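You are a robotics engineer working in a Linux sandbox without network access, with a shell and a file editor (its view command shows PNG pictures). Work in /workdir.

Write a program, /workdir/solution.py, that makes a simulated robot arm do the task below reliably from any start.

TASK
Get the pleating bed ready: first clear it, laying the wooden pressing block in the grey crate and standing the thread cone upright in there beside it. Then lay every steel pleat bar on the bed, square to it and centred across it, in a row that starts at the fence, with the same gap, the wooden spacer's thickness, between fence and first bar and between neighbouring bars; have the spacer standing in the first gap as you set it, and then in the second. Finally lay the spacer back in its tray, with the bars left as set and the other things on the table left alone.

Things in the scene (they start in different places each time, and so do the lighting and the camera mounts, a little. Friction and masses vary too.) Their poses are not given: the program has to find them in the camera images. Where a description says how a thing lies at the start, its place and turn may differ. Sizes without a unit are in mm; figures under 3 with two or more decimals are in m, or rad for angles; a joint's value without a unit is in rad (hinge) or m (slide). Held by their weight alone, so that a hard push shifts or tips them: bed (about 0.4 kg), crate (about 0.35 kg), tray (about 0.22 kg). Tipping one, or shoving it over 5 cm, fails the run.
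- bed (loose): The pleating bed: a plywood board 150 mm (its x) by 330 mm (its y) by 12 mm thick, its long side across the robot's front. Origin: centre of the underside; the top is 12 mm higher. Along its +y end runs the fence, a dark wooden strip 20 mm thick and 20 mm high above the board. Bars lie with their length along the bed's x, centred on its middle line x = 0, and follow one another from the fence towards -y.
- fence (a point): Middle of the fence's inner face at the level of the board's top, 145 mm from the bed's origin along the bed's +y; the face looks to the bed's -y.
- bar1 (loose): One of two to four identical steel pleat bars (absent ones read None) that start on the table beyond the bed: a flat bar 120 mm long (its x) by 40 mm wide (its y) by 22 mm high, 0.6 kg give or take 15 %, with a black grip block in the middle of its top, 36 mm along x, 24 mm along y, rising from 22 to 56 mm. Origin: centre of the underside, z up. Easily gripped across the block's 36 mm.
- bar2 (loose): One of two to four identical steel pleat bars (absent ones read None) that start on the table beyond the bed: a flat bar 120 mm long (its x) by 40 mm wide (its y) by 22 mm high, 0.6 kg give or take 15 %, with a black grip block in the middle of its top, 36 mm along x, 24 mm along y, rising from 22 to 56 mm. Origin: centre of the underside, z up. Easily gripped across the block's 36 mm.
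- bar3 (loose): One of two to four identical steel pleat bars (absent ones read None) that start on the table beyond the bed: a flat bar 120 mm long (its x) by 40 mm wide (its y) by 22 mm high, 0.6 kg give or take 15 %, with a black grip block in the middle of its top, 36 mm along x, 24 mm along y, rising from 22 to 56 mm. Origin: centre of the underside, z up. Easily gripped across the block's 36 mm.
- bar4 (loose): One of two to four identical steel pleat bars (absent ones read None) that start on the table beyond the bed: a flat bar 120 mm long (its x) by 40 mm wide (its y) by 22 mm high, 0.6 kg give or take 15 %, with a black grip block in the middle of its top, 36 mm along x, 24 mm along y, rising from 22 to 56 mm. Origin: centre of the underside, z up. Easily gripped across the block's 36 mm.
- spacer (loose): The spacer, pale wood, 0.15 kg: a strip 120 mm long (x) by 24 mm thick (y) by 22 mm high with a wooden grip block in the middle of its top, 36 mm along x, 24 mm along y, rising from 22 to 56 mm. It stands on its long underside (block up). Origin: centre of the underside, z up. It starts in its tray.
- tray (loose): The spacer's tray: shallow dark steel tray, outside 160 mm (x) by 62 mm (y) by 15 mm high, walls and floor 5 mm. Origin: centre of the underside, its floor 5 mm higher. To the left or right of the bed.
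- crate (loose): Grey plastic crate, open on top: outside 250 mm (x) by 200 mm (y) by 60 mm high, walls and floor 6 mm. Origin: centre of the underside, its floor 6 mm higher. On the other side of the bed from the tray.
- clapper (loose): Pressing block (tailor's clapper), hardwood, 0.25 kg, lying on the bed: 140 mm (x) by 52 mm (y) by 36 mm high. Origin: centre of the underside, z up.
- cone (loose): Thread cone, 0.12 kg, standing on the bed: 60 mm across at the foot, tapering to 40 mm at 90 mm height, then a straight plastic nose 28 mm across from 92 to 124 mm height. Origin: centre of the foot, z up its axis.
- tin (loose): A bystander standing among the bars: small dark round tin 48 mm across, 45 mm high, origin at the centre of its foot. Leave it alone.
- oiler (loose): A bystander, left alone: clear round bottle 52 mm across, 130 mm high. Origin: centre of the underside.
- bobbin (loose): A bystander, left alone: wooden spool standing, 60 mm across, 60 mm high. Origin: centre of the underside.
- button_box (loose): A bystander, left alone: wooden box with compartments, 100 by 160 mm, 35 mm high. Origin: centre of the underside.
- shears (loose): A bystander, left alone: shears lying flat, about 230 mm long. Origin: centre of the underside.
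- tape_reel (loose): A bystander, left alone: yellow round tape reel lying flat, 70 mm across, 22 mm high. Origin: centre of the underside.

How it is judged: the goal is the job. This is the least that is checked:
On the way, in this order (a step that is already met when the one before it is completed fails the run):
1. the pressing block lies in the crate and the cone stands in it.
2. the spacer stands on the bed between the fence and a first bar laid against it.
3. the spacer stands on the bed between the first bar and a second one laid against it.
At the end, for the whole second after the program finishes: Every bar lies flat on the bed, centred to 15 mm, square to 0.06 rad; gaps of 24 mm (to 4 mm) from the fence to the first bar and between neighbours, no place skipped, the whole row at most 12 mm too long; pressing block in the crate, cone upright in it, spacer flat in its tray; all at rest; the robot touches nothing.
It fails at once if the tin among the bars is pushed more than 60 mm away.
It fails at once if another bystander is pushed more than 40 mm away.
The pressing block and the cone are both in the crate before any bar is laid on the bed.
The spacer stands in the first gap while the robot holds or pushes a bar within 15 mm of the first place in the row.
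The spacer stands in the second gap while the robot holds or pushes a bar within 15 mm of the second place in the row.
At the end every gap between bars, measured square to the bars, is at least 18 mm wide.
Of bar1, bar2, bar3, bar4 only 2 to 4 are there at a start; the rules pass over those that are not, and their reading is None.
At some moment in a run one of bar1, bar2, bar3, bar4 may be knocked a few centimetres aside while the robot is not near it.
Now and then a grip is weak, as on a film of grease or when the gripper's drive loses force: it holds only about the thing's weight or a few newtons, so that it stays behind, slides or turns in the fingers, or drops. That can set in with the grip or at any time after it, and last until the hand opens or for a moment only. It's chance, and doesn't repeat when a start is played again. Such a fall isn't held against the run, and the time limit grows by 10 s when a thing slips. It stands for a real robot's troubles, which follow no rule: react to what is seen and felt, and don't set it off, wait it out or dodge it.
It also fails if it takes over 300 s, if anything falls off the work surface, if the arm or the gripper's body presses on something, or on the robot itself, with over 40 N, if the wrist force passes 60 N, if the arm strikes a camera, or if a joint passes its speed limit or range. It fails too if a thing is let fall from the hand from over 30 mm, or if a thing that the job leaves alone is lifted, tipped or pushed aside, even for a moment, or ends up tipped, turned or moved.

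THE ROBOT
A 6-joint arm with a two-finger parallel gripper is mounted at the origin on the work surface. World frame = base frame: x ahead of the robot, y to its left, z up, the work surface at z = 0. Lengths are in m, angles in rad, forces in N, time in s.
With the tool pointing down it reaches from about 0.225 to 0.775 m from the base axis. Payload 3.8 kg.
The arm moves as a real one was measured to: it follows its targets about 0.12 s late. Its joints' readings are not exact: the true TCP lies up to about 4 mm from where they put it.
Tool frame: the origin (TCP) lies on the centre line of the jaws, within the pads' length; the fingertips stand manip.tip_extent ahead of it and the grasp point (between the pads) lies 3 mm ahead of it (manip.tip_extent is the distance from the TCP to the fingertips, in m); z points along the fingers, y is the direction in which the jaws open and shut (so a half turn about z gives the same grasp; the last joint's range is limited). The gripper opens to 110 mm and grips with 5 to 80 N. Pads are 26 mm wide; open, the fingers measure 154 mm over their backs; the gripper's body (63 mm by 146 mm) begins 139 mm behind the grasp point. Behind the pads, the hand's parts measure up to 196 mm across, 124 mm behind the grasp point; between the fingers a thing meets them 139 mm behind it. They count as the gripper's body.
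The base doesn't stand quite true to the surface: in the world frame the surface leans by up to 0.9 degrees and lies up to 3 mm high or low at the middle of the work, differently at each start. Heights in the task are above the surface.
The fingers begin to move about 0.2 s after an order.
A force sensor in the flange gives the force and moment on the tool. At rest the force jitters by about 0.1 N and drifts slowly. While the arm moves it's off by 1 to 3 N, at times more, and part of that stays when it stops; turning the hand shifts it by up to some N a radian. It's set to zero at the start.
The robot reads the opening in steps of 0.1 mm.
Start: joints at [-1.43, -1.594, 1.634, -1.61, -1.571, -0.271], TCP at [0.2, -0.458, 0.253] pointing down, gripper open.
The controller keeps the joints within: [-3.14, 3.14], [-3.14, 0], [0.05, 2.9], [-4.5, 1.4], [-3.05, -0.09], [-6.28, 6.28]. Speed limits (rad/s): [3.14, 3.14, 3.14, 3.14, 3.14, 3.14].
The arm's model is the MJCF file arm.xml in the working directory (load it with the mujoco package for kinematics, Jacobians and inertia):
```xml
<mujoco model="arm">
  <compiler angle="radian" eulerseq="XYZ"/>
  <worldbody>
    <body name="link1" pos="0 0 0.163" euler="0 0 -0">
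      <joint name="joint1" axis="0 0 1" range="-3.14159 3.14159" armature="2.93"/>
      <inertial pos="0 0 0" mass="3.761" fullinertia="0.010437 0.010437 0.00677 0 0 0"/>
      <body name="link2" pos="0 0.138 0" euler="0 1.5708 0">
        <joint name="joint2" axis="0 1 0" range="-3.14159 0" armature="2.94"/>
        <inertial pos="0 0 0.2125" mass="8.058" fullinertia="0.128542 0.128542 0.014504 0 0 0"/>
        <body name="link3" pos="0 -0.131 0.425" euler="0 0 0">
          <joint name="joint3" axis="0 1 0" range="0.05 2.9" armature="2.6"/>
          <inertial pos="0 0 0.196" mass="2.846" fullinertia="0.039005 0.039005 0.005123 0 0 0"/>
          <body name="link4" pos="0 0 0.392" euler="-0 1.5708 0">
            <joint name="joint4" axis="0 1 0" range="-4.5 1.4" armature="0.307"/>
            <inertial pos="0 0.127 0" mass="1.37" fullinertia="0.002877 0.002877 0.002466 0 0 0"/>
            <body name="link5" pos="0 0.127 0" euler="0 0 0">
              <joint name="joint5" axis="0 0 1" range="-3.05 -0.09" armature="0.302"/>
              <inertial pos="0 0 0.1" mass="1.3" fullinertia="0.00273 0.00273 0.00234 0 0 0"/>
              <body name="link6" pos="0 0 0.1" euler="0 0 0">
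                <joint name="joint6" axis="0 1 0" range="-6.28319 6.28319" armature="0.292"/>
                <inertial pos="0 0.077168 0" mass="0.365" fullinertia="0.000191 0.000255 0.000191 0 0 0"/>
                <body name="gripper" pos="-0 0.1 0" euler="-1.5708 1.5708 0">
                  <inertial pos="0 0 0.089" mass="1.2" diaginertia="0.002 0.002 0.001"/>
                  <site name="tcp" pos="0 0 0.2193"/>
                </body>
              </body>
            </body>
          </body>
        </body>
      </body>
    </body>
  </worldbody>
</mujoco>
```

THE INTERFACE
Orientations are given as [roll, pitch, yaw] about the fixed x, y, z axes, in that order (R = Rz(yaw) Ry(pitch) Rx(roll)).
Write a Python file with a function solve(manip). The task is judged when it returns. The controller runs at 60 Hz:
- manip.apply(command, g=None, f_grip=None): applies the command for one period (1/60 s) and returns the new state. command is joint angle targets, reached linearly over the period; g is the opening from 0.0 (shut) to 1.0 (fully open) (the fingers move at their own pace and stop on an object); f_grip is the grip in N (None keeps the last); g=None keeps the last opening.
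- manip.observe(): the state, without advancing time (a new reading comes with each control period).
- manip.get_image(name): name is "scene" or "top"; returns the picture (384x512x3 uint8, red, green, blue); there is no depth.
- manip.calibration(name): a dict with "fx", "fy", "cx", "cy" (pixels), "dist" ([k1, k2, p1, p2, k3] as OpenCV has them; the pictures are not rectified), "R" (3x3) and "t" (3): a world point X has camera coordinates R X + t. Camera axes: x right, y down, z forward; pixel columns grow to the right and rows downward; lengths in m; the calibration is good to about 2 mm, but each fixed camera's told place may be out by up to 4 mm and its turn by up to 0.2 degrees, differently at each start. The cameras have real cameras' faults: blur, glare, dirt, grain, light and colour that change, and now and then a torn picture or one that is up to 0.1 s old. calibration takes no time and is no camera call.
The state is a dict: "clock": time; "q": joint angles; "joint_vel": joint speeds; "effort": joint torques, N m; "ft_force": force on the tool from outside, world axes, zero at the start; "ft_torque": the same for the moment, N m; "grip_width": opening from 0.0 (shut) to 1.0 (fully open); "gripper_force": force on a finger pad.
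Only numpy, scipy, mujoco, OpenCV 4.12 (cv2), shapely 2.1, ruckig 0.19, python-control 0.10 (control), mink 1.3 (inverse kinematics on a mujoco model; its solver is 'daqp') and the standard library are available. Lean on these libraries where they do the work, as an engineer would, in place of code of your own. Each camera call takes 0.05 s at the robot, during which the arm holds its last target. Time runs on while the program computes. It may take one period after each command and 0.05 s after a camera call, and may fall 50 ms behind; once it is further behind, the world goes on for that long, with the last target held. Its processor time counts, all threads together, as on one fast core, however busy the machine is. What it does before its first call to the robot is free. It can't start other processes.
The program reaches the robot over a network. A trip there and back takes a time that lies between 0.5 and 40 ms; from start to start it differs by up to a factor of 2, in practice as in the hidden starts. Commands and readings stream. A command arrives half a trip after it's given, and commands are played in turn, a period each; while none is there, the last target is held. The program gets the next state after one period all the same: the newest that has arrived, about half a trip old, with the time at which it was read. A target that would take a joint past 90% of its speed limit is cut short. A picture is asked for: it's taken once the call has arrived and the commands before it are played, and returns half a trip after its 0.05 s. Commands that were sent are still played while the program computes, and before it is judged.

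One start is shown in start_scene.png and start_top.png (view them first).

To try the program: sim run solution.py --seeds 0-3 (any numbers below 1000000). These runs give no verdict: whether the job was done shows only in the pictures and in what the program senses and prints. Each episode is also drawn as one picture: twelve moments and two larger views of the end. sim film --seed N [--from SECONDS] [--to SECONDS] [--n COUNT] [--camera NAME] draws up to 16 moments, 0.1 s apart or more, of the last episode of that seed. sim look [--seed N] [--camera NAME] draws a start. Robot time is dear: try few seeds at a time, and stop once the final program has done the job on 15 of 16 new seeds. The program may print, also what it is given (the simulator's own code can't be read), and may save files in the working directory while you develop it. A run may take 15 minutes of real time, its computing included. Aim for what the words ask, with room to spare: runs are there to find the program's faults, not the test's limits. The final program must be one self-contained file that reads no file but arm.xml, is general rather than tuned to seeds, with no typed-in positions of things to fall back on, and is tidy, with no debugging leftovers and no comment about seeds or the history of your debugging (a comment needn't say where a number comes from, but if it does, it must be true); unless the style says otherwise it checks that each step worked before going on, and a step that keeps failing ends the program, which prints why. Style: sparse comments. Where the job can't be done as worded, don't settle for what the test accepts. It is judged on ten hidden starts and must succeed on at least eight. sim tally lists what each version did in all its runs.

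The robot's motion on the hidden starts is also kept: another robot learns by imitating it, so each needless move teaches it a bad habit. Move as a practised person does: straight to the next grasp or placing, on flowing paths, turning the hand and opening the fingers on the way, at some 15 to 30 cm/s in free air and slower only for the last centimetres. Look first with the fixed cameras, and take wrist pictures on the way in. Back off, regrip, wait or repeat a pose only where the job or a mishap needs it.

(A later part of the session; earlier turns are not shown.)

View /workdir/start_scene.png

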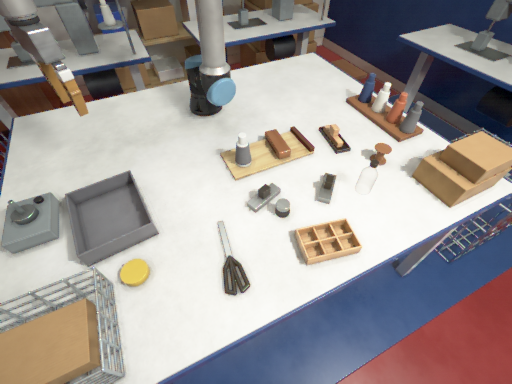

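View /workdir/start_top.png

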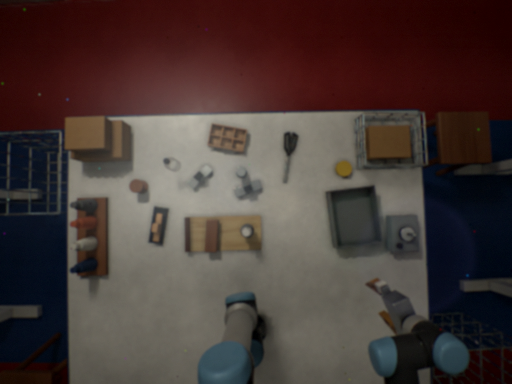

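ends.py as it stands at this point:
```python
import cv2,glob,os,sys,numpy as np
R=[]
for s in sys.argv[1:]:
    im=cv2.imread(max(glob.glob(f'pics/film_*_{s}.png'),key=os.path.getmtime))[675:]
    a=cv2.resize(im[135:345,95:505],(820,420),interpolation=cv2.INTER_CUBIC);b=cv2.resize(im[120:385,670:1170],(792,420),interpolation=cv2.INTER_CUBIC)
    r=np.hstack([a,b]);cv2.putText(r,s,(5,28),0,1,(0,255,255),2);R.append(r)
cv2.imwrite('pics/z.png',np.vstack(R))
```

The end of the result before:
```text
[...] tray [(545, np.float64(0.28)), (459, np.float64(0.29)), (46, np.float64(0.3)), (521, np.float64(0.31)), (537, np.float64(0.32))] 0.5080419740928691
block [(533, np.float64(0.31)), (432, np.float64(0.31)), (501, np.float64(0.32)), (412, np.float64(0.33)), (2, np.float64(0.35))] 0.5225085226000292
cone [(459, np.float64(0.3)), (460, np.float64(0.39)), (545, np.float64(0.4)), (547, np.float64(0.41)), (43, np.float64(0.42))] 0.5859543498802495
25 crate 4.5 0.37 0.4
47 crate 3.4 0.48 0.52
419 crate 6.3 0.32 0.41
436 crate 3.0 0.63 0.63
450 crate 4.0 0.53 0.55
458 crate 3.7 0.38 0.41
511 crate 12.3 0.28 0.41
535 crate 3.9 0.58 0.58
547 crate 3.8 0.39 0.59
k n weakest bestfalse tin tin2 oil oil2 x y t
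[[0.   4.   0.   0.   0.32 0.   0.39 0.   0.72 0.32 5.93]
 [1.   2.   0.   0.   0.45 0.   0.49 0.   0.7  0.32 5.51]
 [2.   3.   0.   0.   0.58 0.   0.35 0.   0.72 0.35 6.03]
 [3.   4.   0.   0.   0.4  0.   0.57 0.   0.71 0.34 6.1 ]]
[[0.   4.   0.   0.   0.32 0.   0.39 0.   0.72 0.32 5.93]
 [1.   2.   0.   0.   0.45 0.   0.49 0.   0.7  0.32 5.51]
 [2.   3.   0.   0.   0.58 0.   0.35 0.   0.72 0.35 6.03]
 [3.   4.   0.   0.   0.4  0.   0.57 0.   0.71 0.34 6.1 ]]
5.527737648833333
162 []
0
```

```bash
cd /workdir && md5sum solution.py; sim run solution.py --seeds 312,314,600,601 | tee -a finallog | grep -v drawn; python ends.py 312 314 600 601
```

View /workdir/pics/z.png

```text
2e770fb4970368247fcec7ca76171203  solution.py
seed 312: ran (47.93 s, 4.03 s of it while the program computed)
  peaks (forces smoothed over 0.04 s; joint_speed as a share of its limit): {'wrist_N': 8.36, 'joint_speed': 0.6}
  printed:
      3.7 s: putting the cone in the crate
      7.3 s: it slid in the fingers
     12.5 s: putting the pressing block in the crate
     18.1 s: standing the spacer in gap 1
     26.0 s: a bar has moved
     26.2 s: setting bar 1
     31.3 s: standing the spacer in gap 2
     35.4 s: setting bar 2
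     41.6 s: laying the spacer in its tray
    The pleating bed is ready. As the cameras see it: gaps [23.  23.6] mm, centred to 4 mm, square to 0.003 rad.
seed 314: ran (83.28 s, 9.15 s of it while the program computed)
  peaks (forces smoothed over 0.04 s; joint_speed as a share of its limit): {'wrist_N': 12.75, 'joint_speed': 0.3}
  printed:
      3.8 s: putting the pressing block in the crate
      7.0 s: it slid in the fingers
     12.6 s: putting the cone in the crate
     18.1 s: standing the spacer in gap 1
     27.4 s: setting bar 1
     33.2 s: standing the spacer in gap 2
     35.1 s: it slipped out of the fingers
     42.7 s: standing the spacer in gap 2
     44.6 s: a bar has moved
     46.6 s: it slid in the fingers
     51.1 s: setting bar 2
     53.4 s: moving a bar out of the way
     57.5 s: standing the spacer in gap 1
     61.7 s: setting bar 1
     66.6 s: standing the spacer in gap 2
     70.8 s: setting bar 2
     76.6 s: laying the spacer in its tray
    The pleating bed is ready. As the cameras see it: gaps [21.4 24.8] mm, centred to 2 mm, square to 0.013 rad.
seed 600: ran (49.53 s, 3.84 s of it while the program computed)
  peaks (forces smoothed over 0.04 s; joint_speed as a share of its limit): {'wrist_N': 14.42, 'joint_speed': 0.54}
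  printed:
      3.8 s: putting the pressing block in the crate
      9.0 s: putting the cone in the crate
     14.5 s: standing the spacer in gap 1
     18.3 s: a bar has moved
     22.0 s: setting bar 1
     27.9 s: standing the spacer in gap 2
     32.1 s: setting bar 2
     38.0 s: setting bar 3
     43.1 s: laying the spacer in its tray
    The pleating bed is ready. As the cameras see it: gaps [22.7 24.5 22.5] mm, centred to 1 mm, square to 0.021 rad.
seed 601: ran (58.72 s, 4.78 s of it while the program computed)
  peaks (forces smoothed over 0.04 s; joint_speed as a share of its limit): {'wrist_N': 14.68, 'joint_speed': 0.37}
  printed:
      4.0 s: putting the pressing block in the crate
     10.6 s: putting the cone in the crate
     16.2 s: standing the spacer in gap 1
     24.2 s: setting bar 1
     29.6 s: standing the spacer in gap 2
     33.7 s: setting bar 2
     38.7 s: setting bar 3
     42.9 s: setting bar 4
     48.0 s: laying the spacer in its tray
     52.7 s: a bar has moved
     53.0 s: setting bar 4
    The pleating bed is ready. As the cameras see it: gaps [21.4 24.1 23.2 23.7] mm, centred to 3 mm, square to 0.021 rad.
4 run
```

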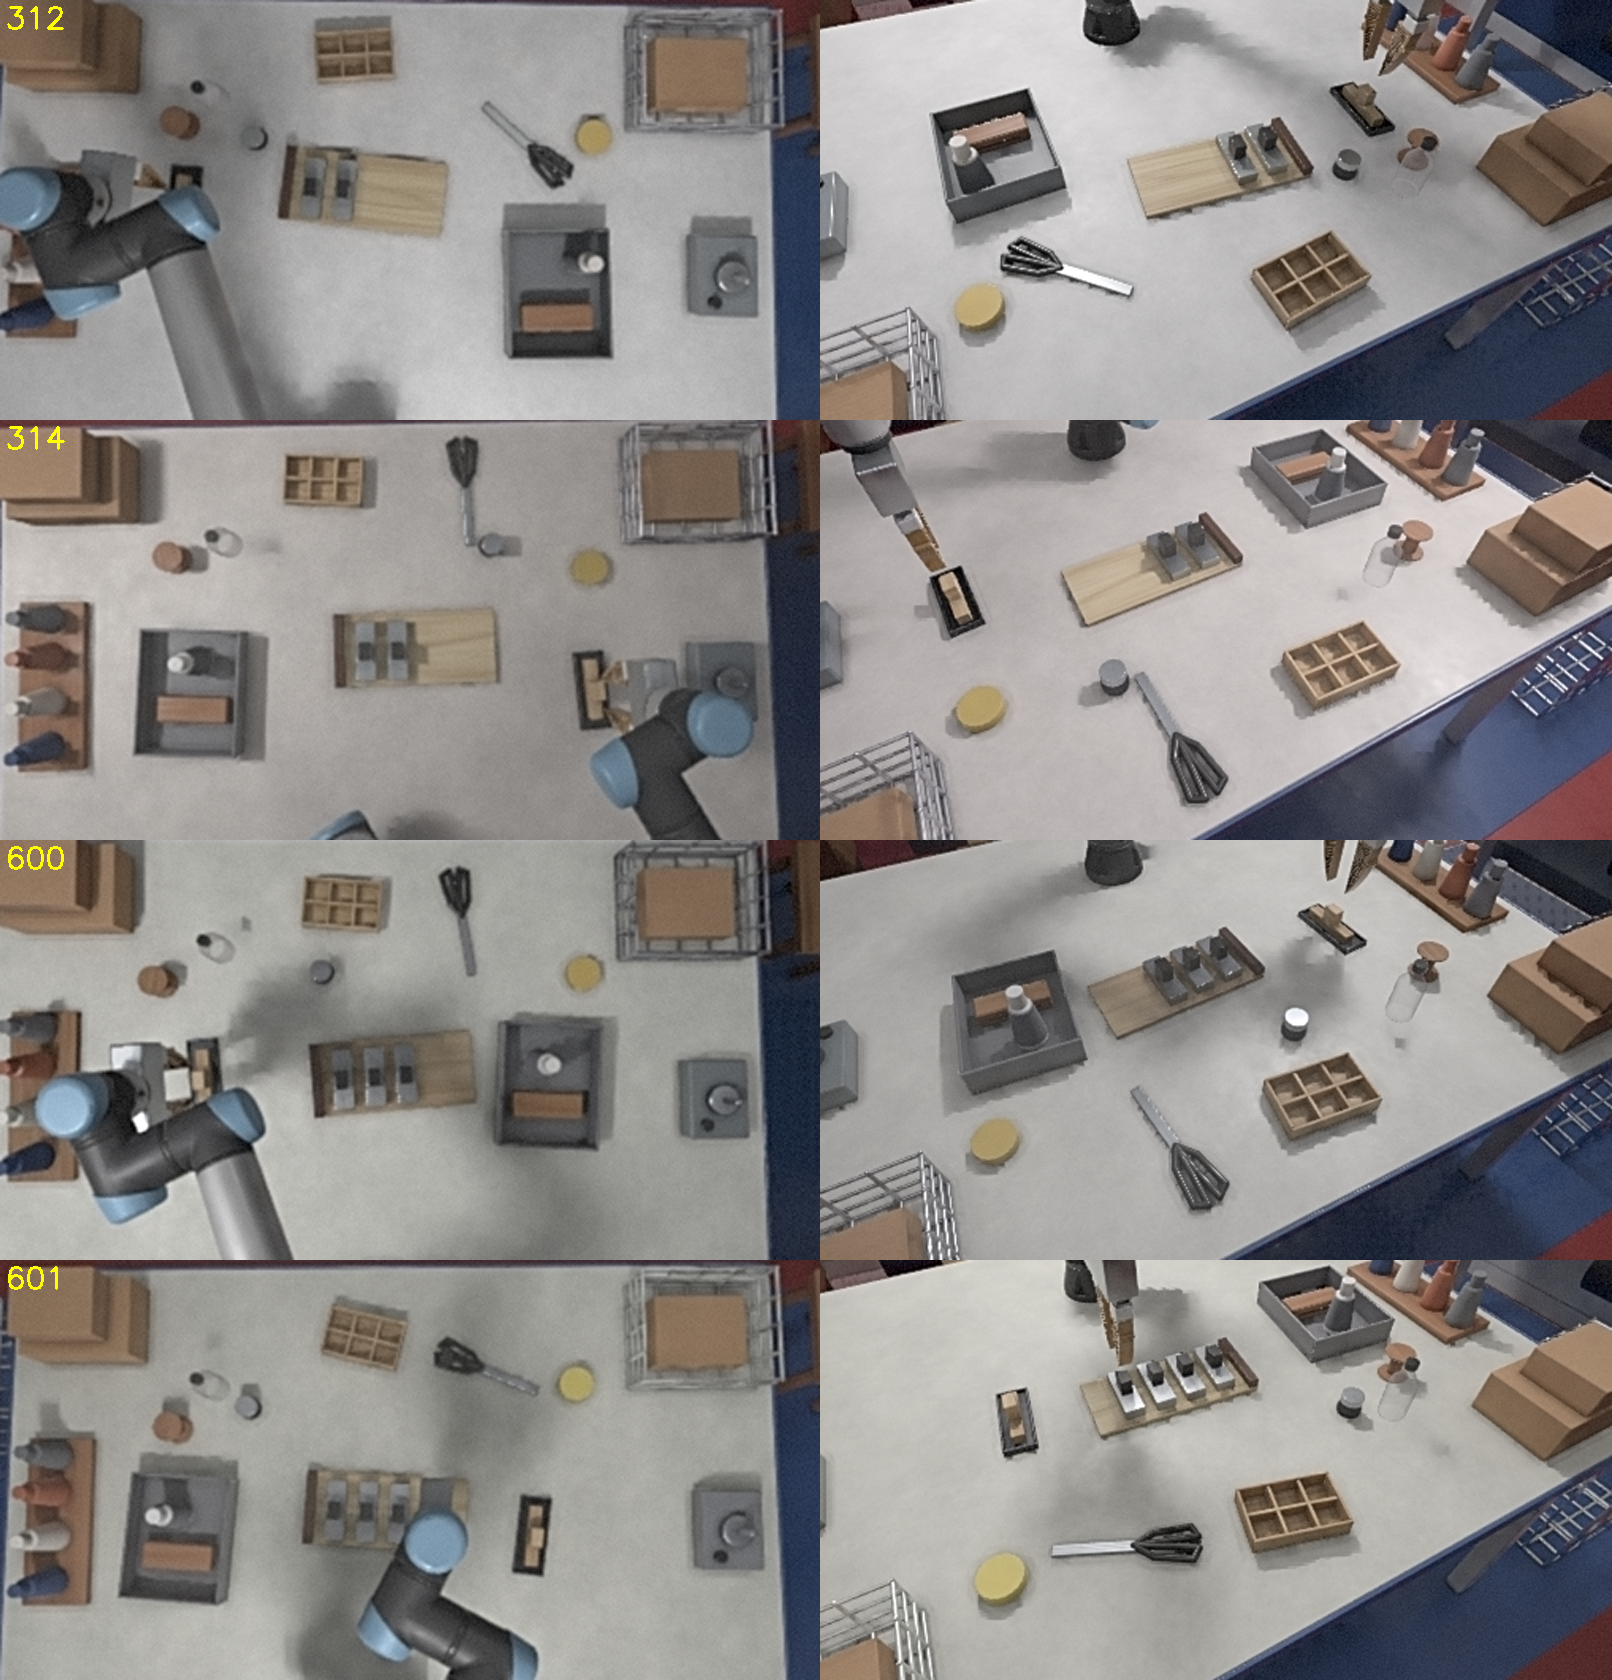

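```bash
cd /workdir && sim run solution.py --seeds 602-606 | tee -a finallog | grep -v drawn; python ends.py 602 603 604 605 606
```

View /workdir/pics/z.png

```text
seed 602: ran (50.23 s, 3.86 s of it while the program computed)
  peaks (forces smoothed over 0.04 s; joint_speed as a share of its limit): {'wrist_N': 11.76, 'joint_speed': 0.45}
  printed:
      3.6 s: putting the cone in the crate
      9.8 s: putting the pressing block in the crate
     17.0 s: standing the spacer in gap 1
     21.9 s: it slipped out of the fingers
     22.9 s: standing the spacer in gap 1
     28.8 s: setting bar 1
     34.2 s: standing the spacer in gap 2
     38.2 s: setting bar 2
     43.6 s: laying the spacer in its tray
    The pleating bed is ready. As the cameras see it: gaps [21.9 25.3] mm, centred to 2 mm, square to 0.010 rad.
seed 603: ran (53.55 s, 4.54 s of it while the program computed)
  peaks (forces smoothed over 0.04 s; joint_speed as a share of its limit): {'wrist_N': 10.95, 'joint_speed': 0.6}
  printed:
      4.0 s: putting the pressing block in the crate
     10.7 s: putting the cone in the crate
     15.2 s: standing the spacer in gap 1
     22.7 s: setting bar 1
     28.0 s: standing the spacer in gap 2
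     32.0 s: setting bar 2
     37.4 s: setting bar 3
     41.9 s: setting bar 4
     46.9 s: laying the spacer in its tray
    The pleating bed is ready. As the cameras see it: gaps [23.9 23.6 23.5 23.3] mm, centred to 2 mm, square to 0.021 rad.
seed 604: ran (60.9 s, 4.67 s of it while the program computed)
  peaks (forces smoothed over 0.04 s; joint_speed as a share of its limit): {'wrist_N': 10.4, 'joint_speed': 0.59}
  printed:
      3.6 s: putting the cone in the crate
      9.3 s: putting the pressing block in the crate
     14.2 s: standing the spacer in gap 1
     22.0 s: setting bar 1
     24.2 s: it slipped out of the fingers
     25.8 s: setting bar 1
     30.5 s: standing the spacer in gap 2
     34.6 s: setting bar 2
     40.4 s: setting bar 3
     44.9 s: setting bar 4
     47.5 s: a bar has moved
     51.1 s: setting bar 3
     54.3 s: laying the spacer in its tray
    The pleating bed is ready. As the cameras see it: gaps [23.1 23.7 23.5 24.1] mm, centred to 3 mm, square to 0.009 rad.
seed 605: ran (55.25 s, 4.24 s of it while the program computed)
  peaks (forces smoothed over 0.04 s; joint_speed as a share of its limit): {'wrist_N': 12.97, 'joint_speed': 0.25}
  printed:
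      3.8 s: putting the pressing block in the crate
     10.1 s: putting the cone in the crate
     15.0 s: standing the spacer in gap 1
     23.4 s: setting bar 1
     29.1 s: standing the spacer in gap 2
     33.1 s: setting bar 2
     38.7 s: setting bar 3
     43.3 s: setting bar 4
     48.0 s: laying the spacer in its tray
    The pleating bed is ready. As the cameras see it: gaps [22.7 24.2 23.9 23.8] mm, centred to 2 mm, square to 0.014 rad.
seed 606: ran (60.81 s, 4.62 s of it while the program computed)
  peaks (forces smoothed over 0.04 s; joint_speed as a share of its limit): {'wrist_N': 10.98, 'joint_speed': 0.49}
  printed:
      3.9 s: putting the pressing block in the crate
      9.1 s: it slid in the fingers
     12.0 s: putting the cone in the crate
     14.8 s: it slipped out of the fingers
     16.1 s: putting the cone in the crate
     19.8 s: standing the spacer in gap 1
     28.4 s: setting bar 1
     33.6 s: standing the spacer in gap 2
     37.7 s: setting bar 2
     43.5 s: setting bar 3
     48.4 s: setting bar 4
     53.6 s: laying the spacer in its tray
    The pleating bed is ready. As the cameras see it: gaps [23.1 24.  24.5 22.9] mm, centred to 1 mm, square to 0.018 rad.
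5 run
```

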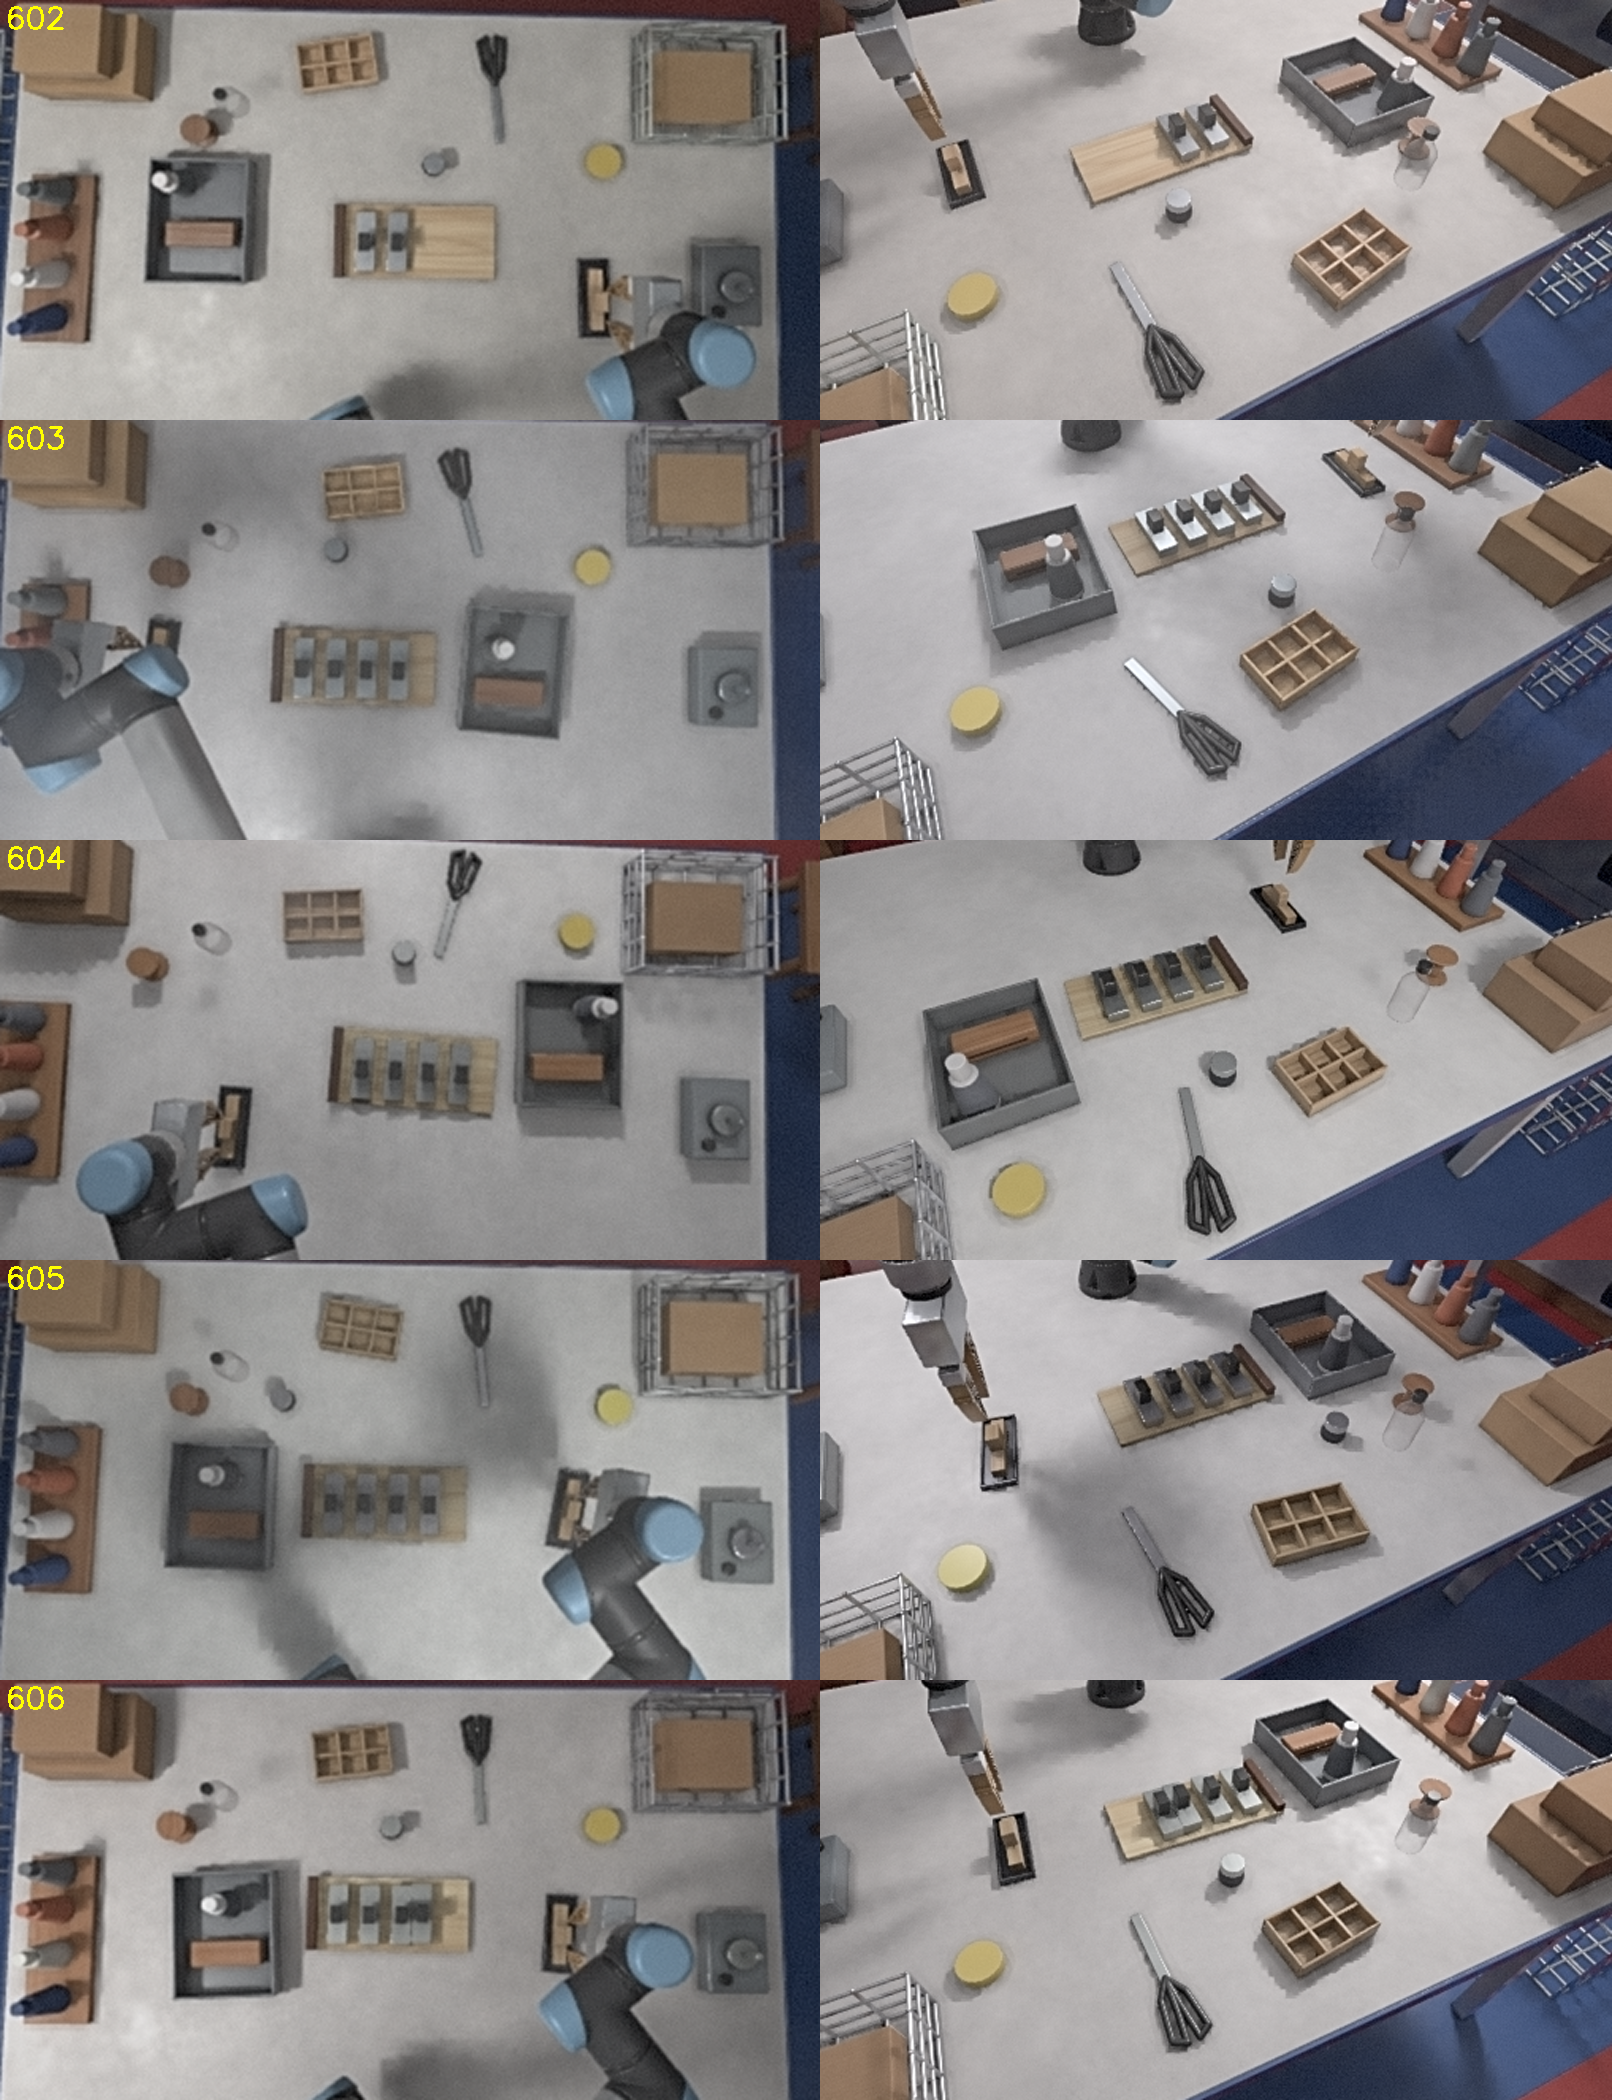

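```bash
cd /workdir && python - <<'E'
import subprocess,re,cv2,numpy as np
R=[]
for a,b in((56,58.4),(58.8,59.7),(59.9,60.8)):
    f=re.search(r'/\S+png',subprocess.getoutput(f'sim film --seed 606 --from {a} --to {b} --n 4 --camera scene'))[0];im=cv2.imread(f);row=[]
    for y in(0,450):
        for x in(0,600):
            c=im[y+90:y+290,x+130:x+400].copy();c[:18,:90]=im[y:y+18,x:x+90];row.append(cv2.resize(c,None,fx=1.7,fy=1.7,interpolation=cv2.INTER_CUBIC))
    R.append(np.hstack(row))
cv2.imwrite('pics/z2.png',np.vstack(R))
E
```

View /workdir/pics/z2.png

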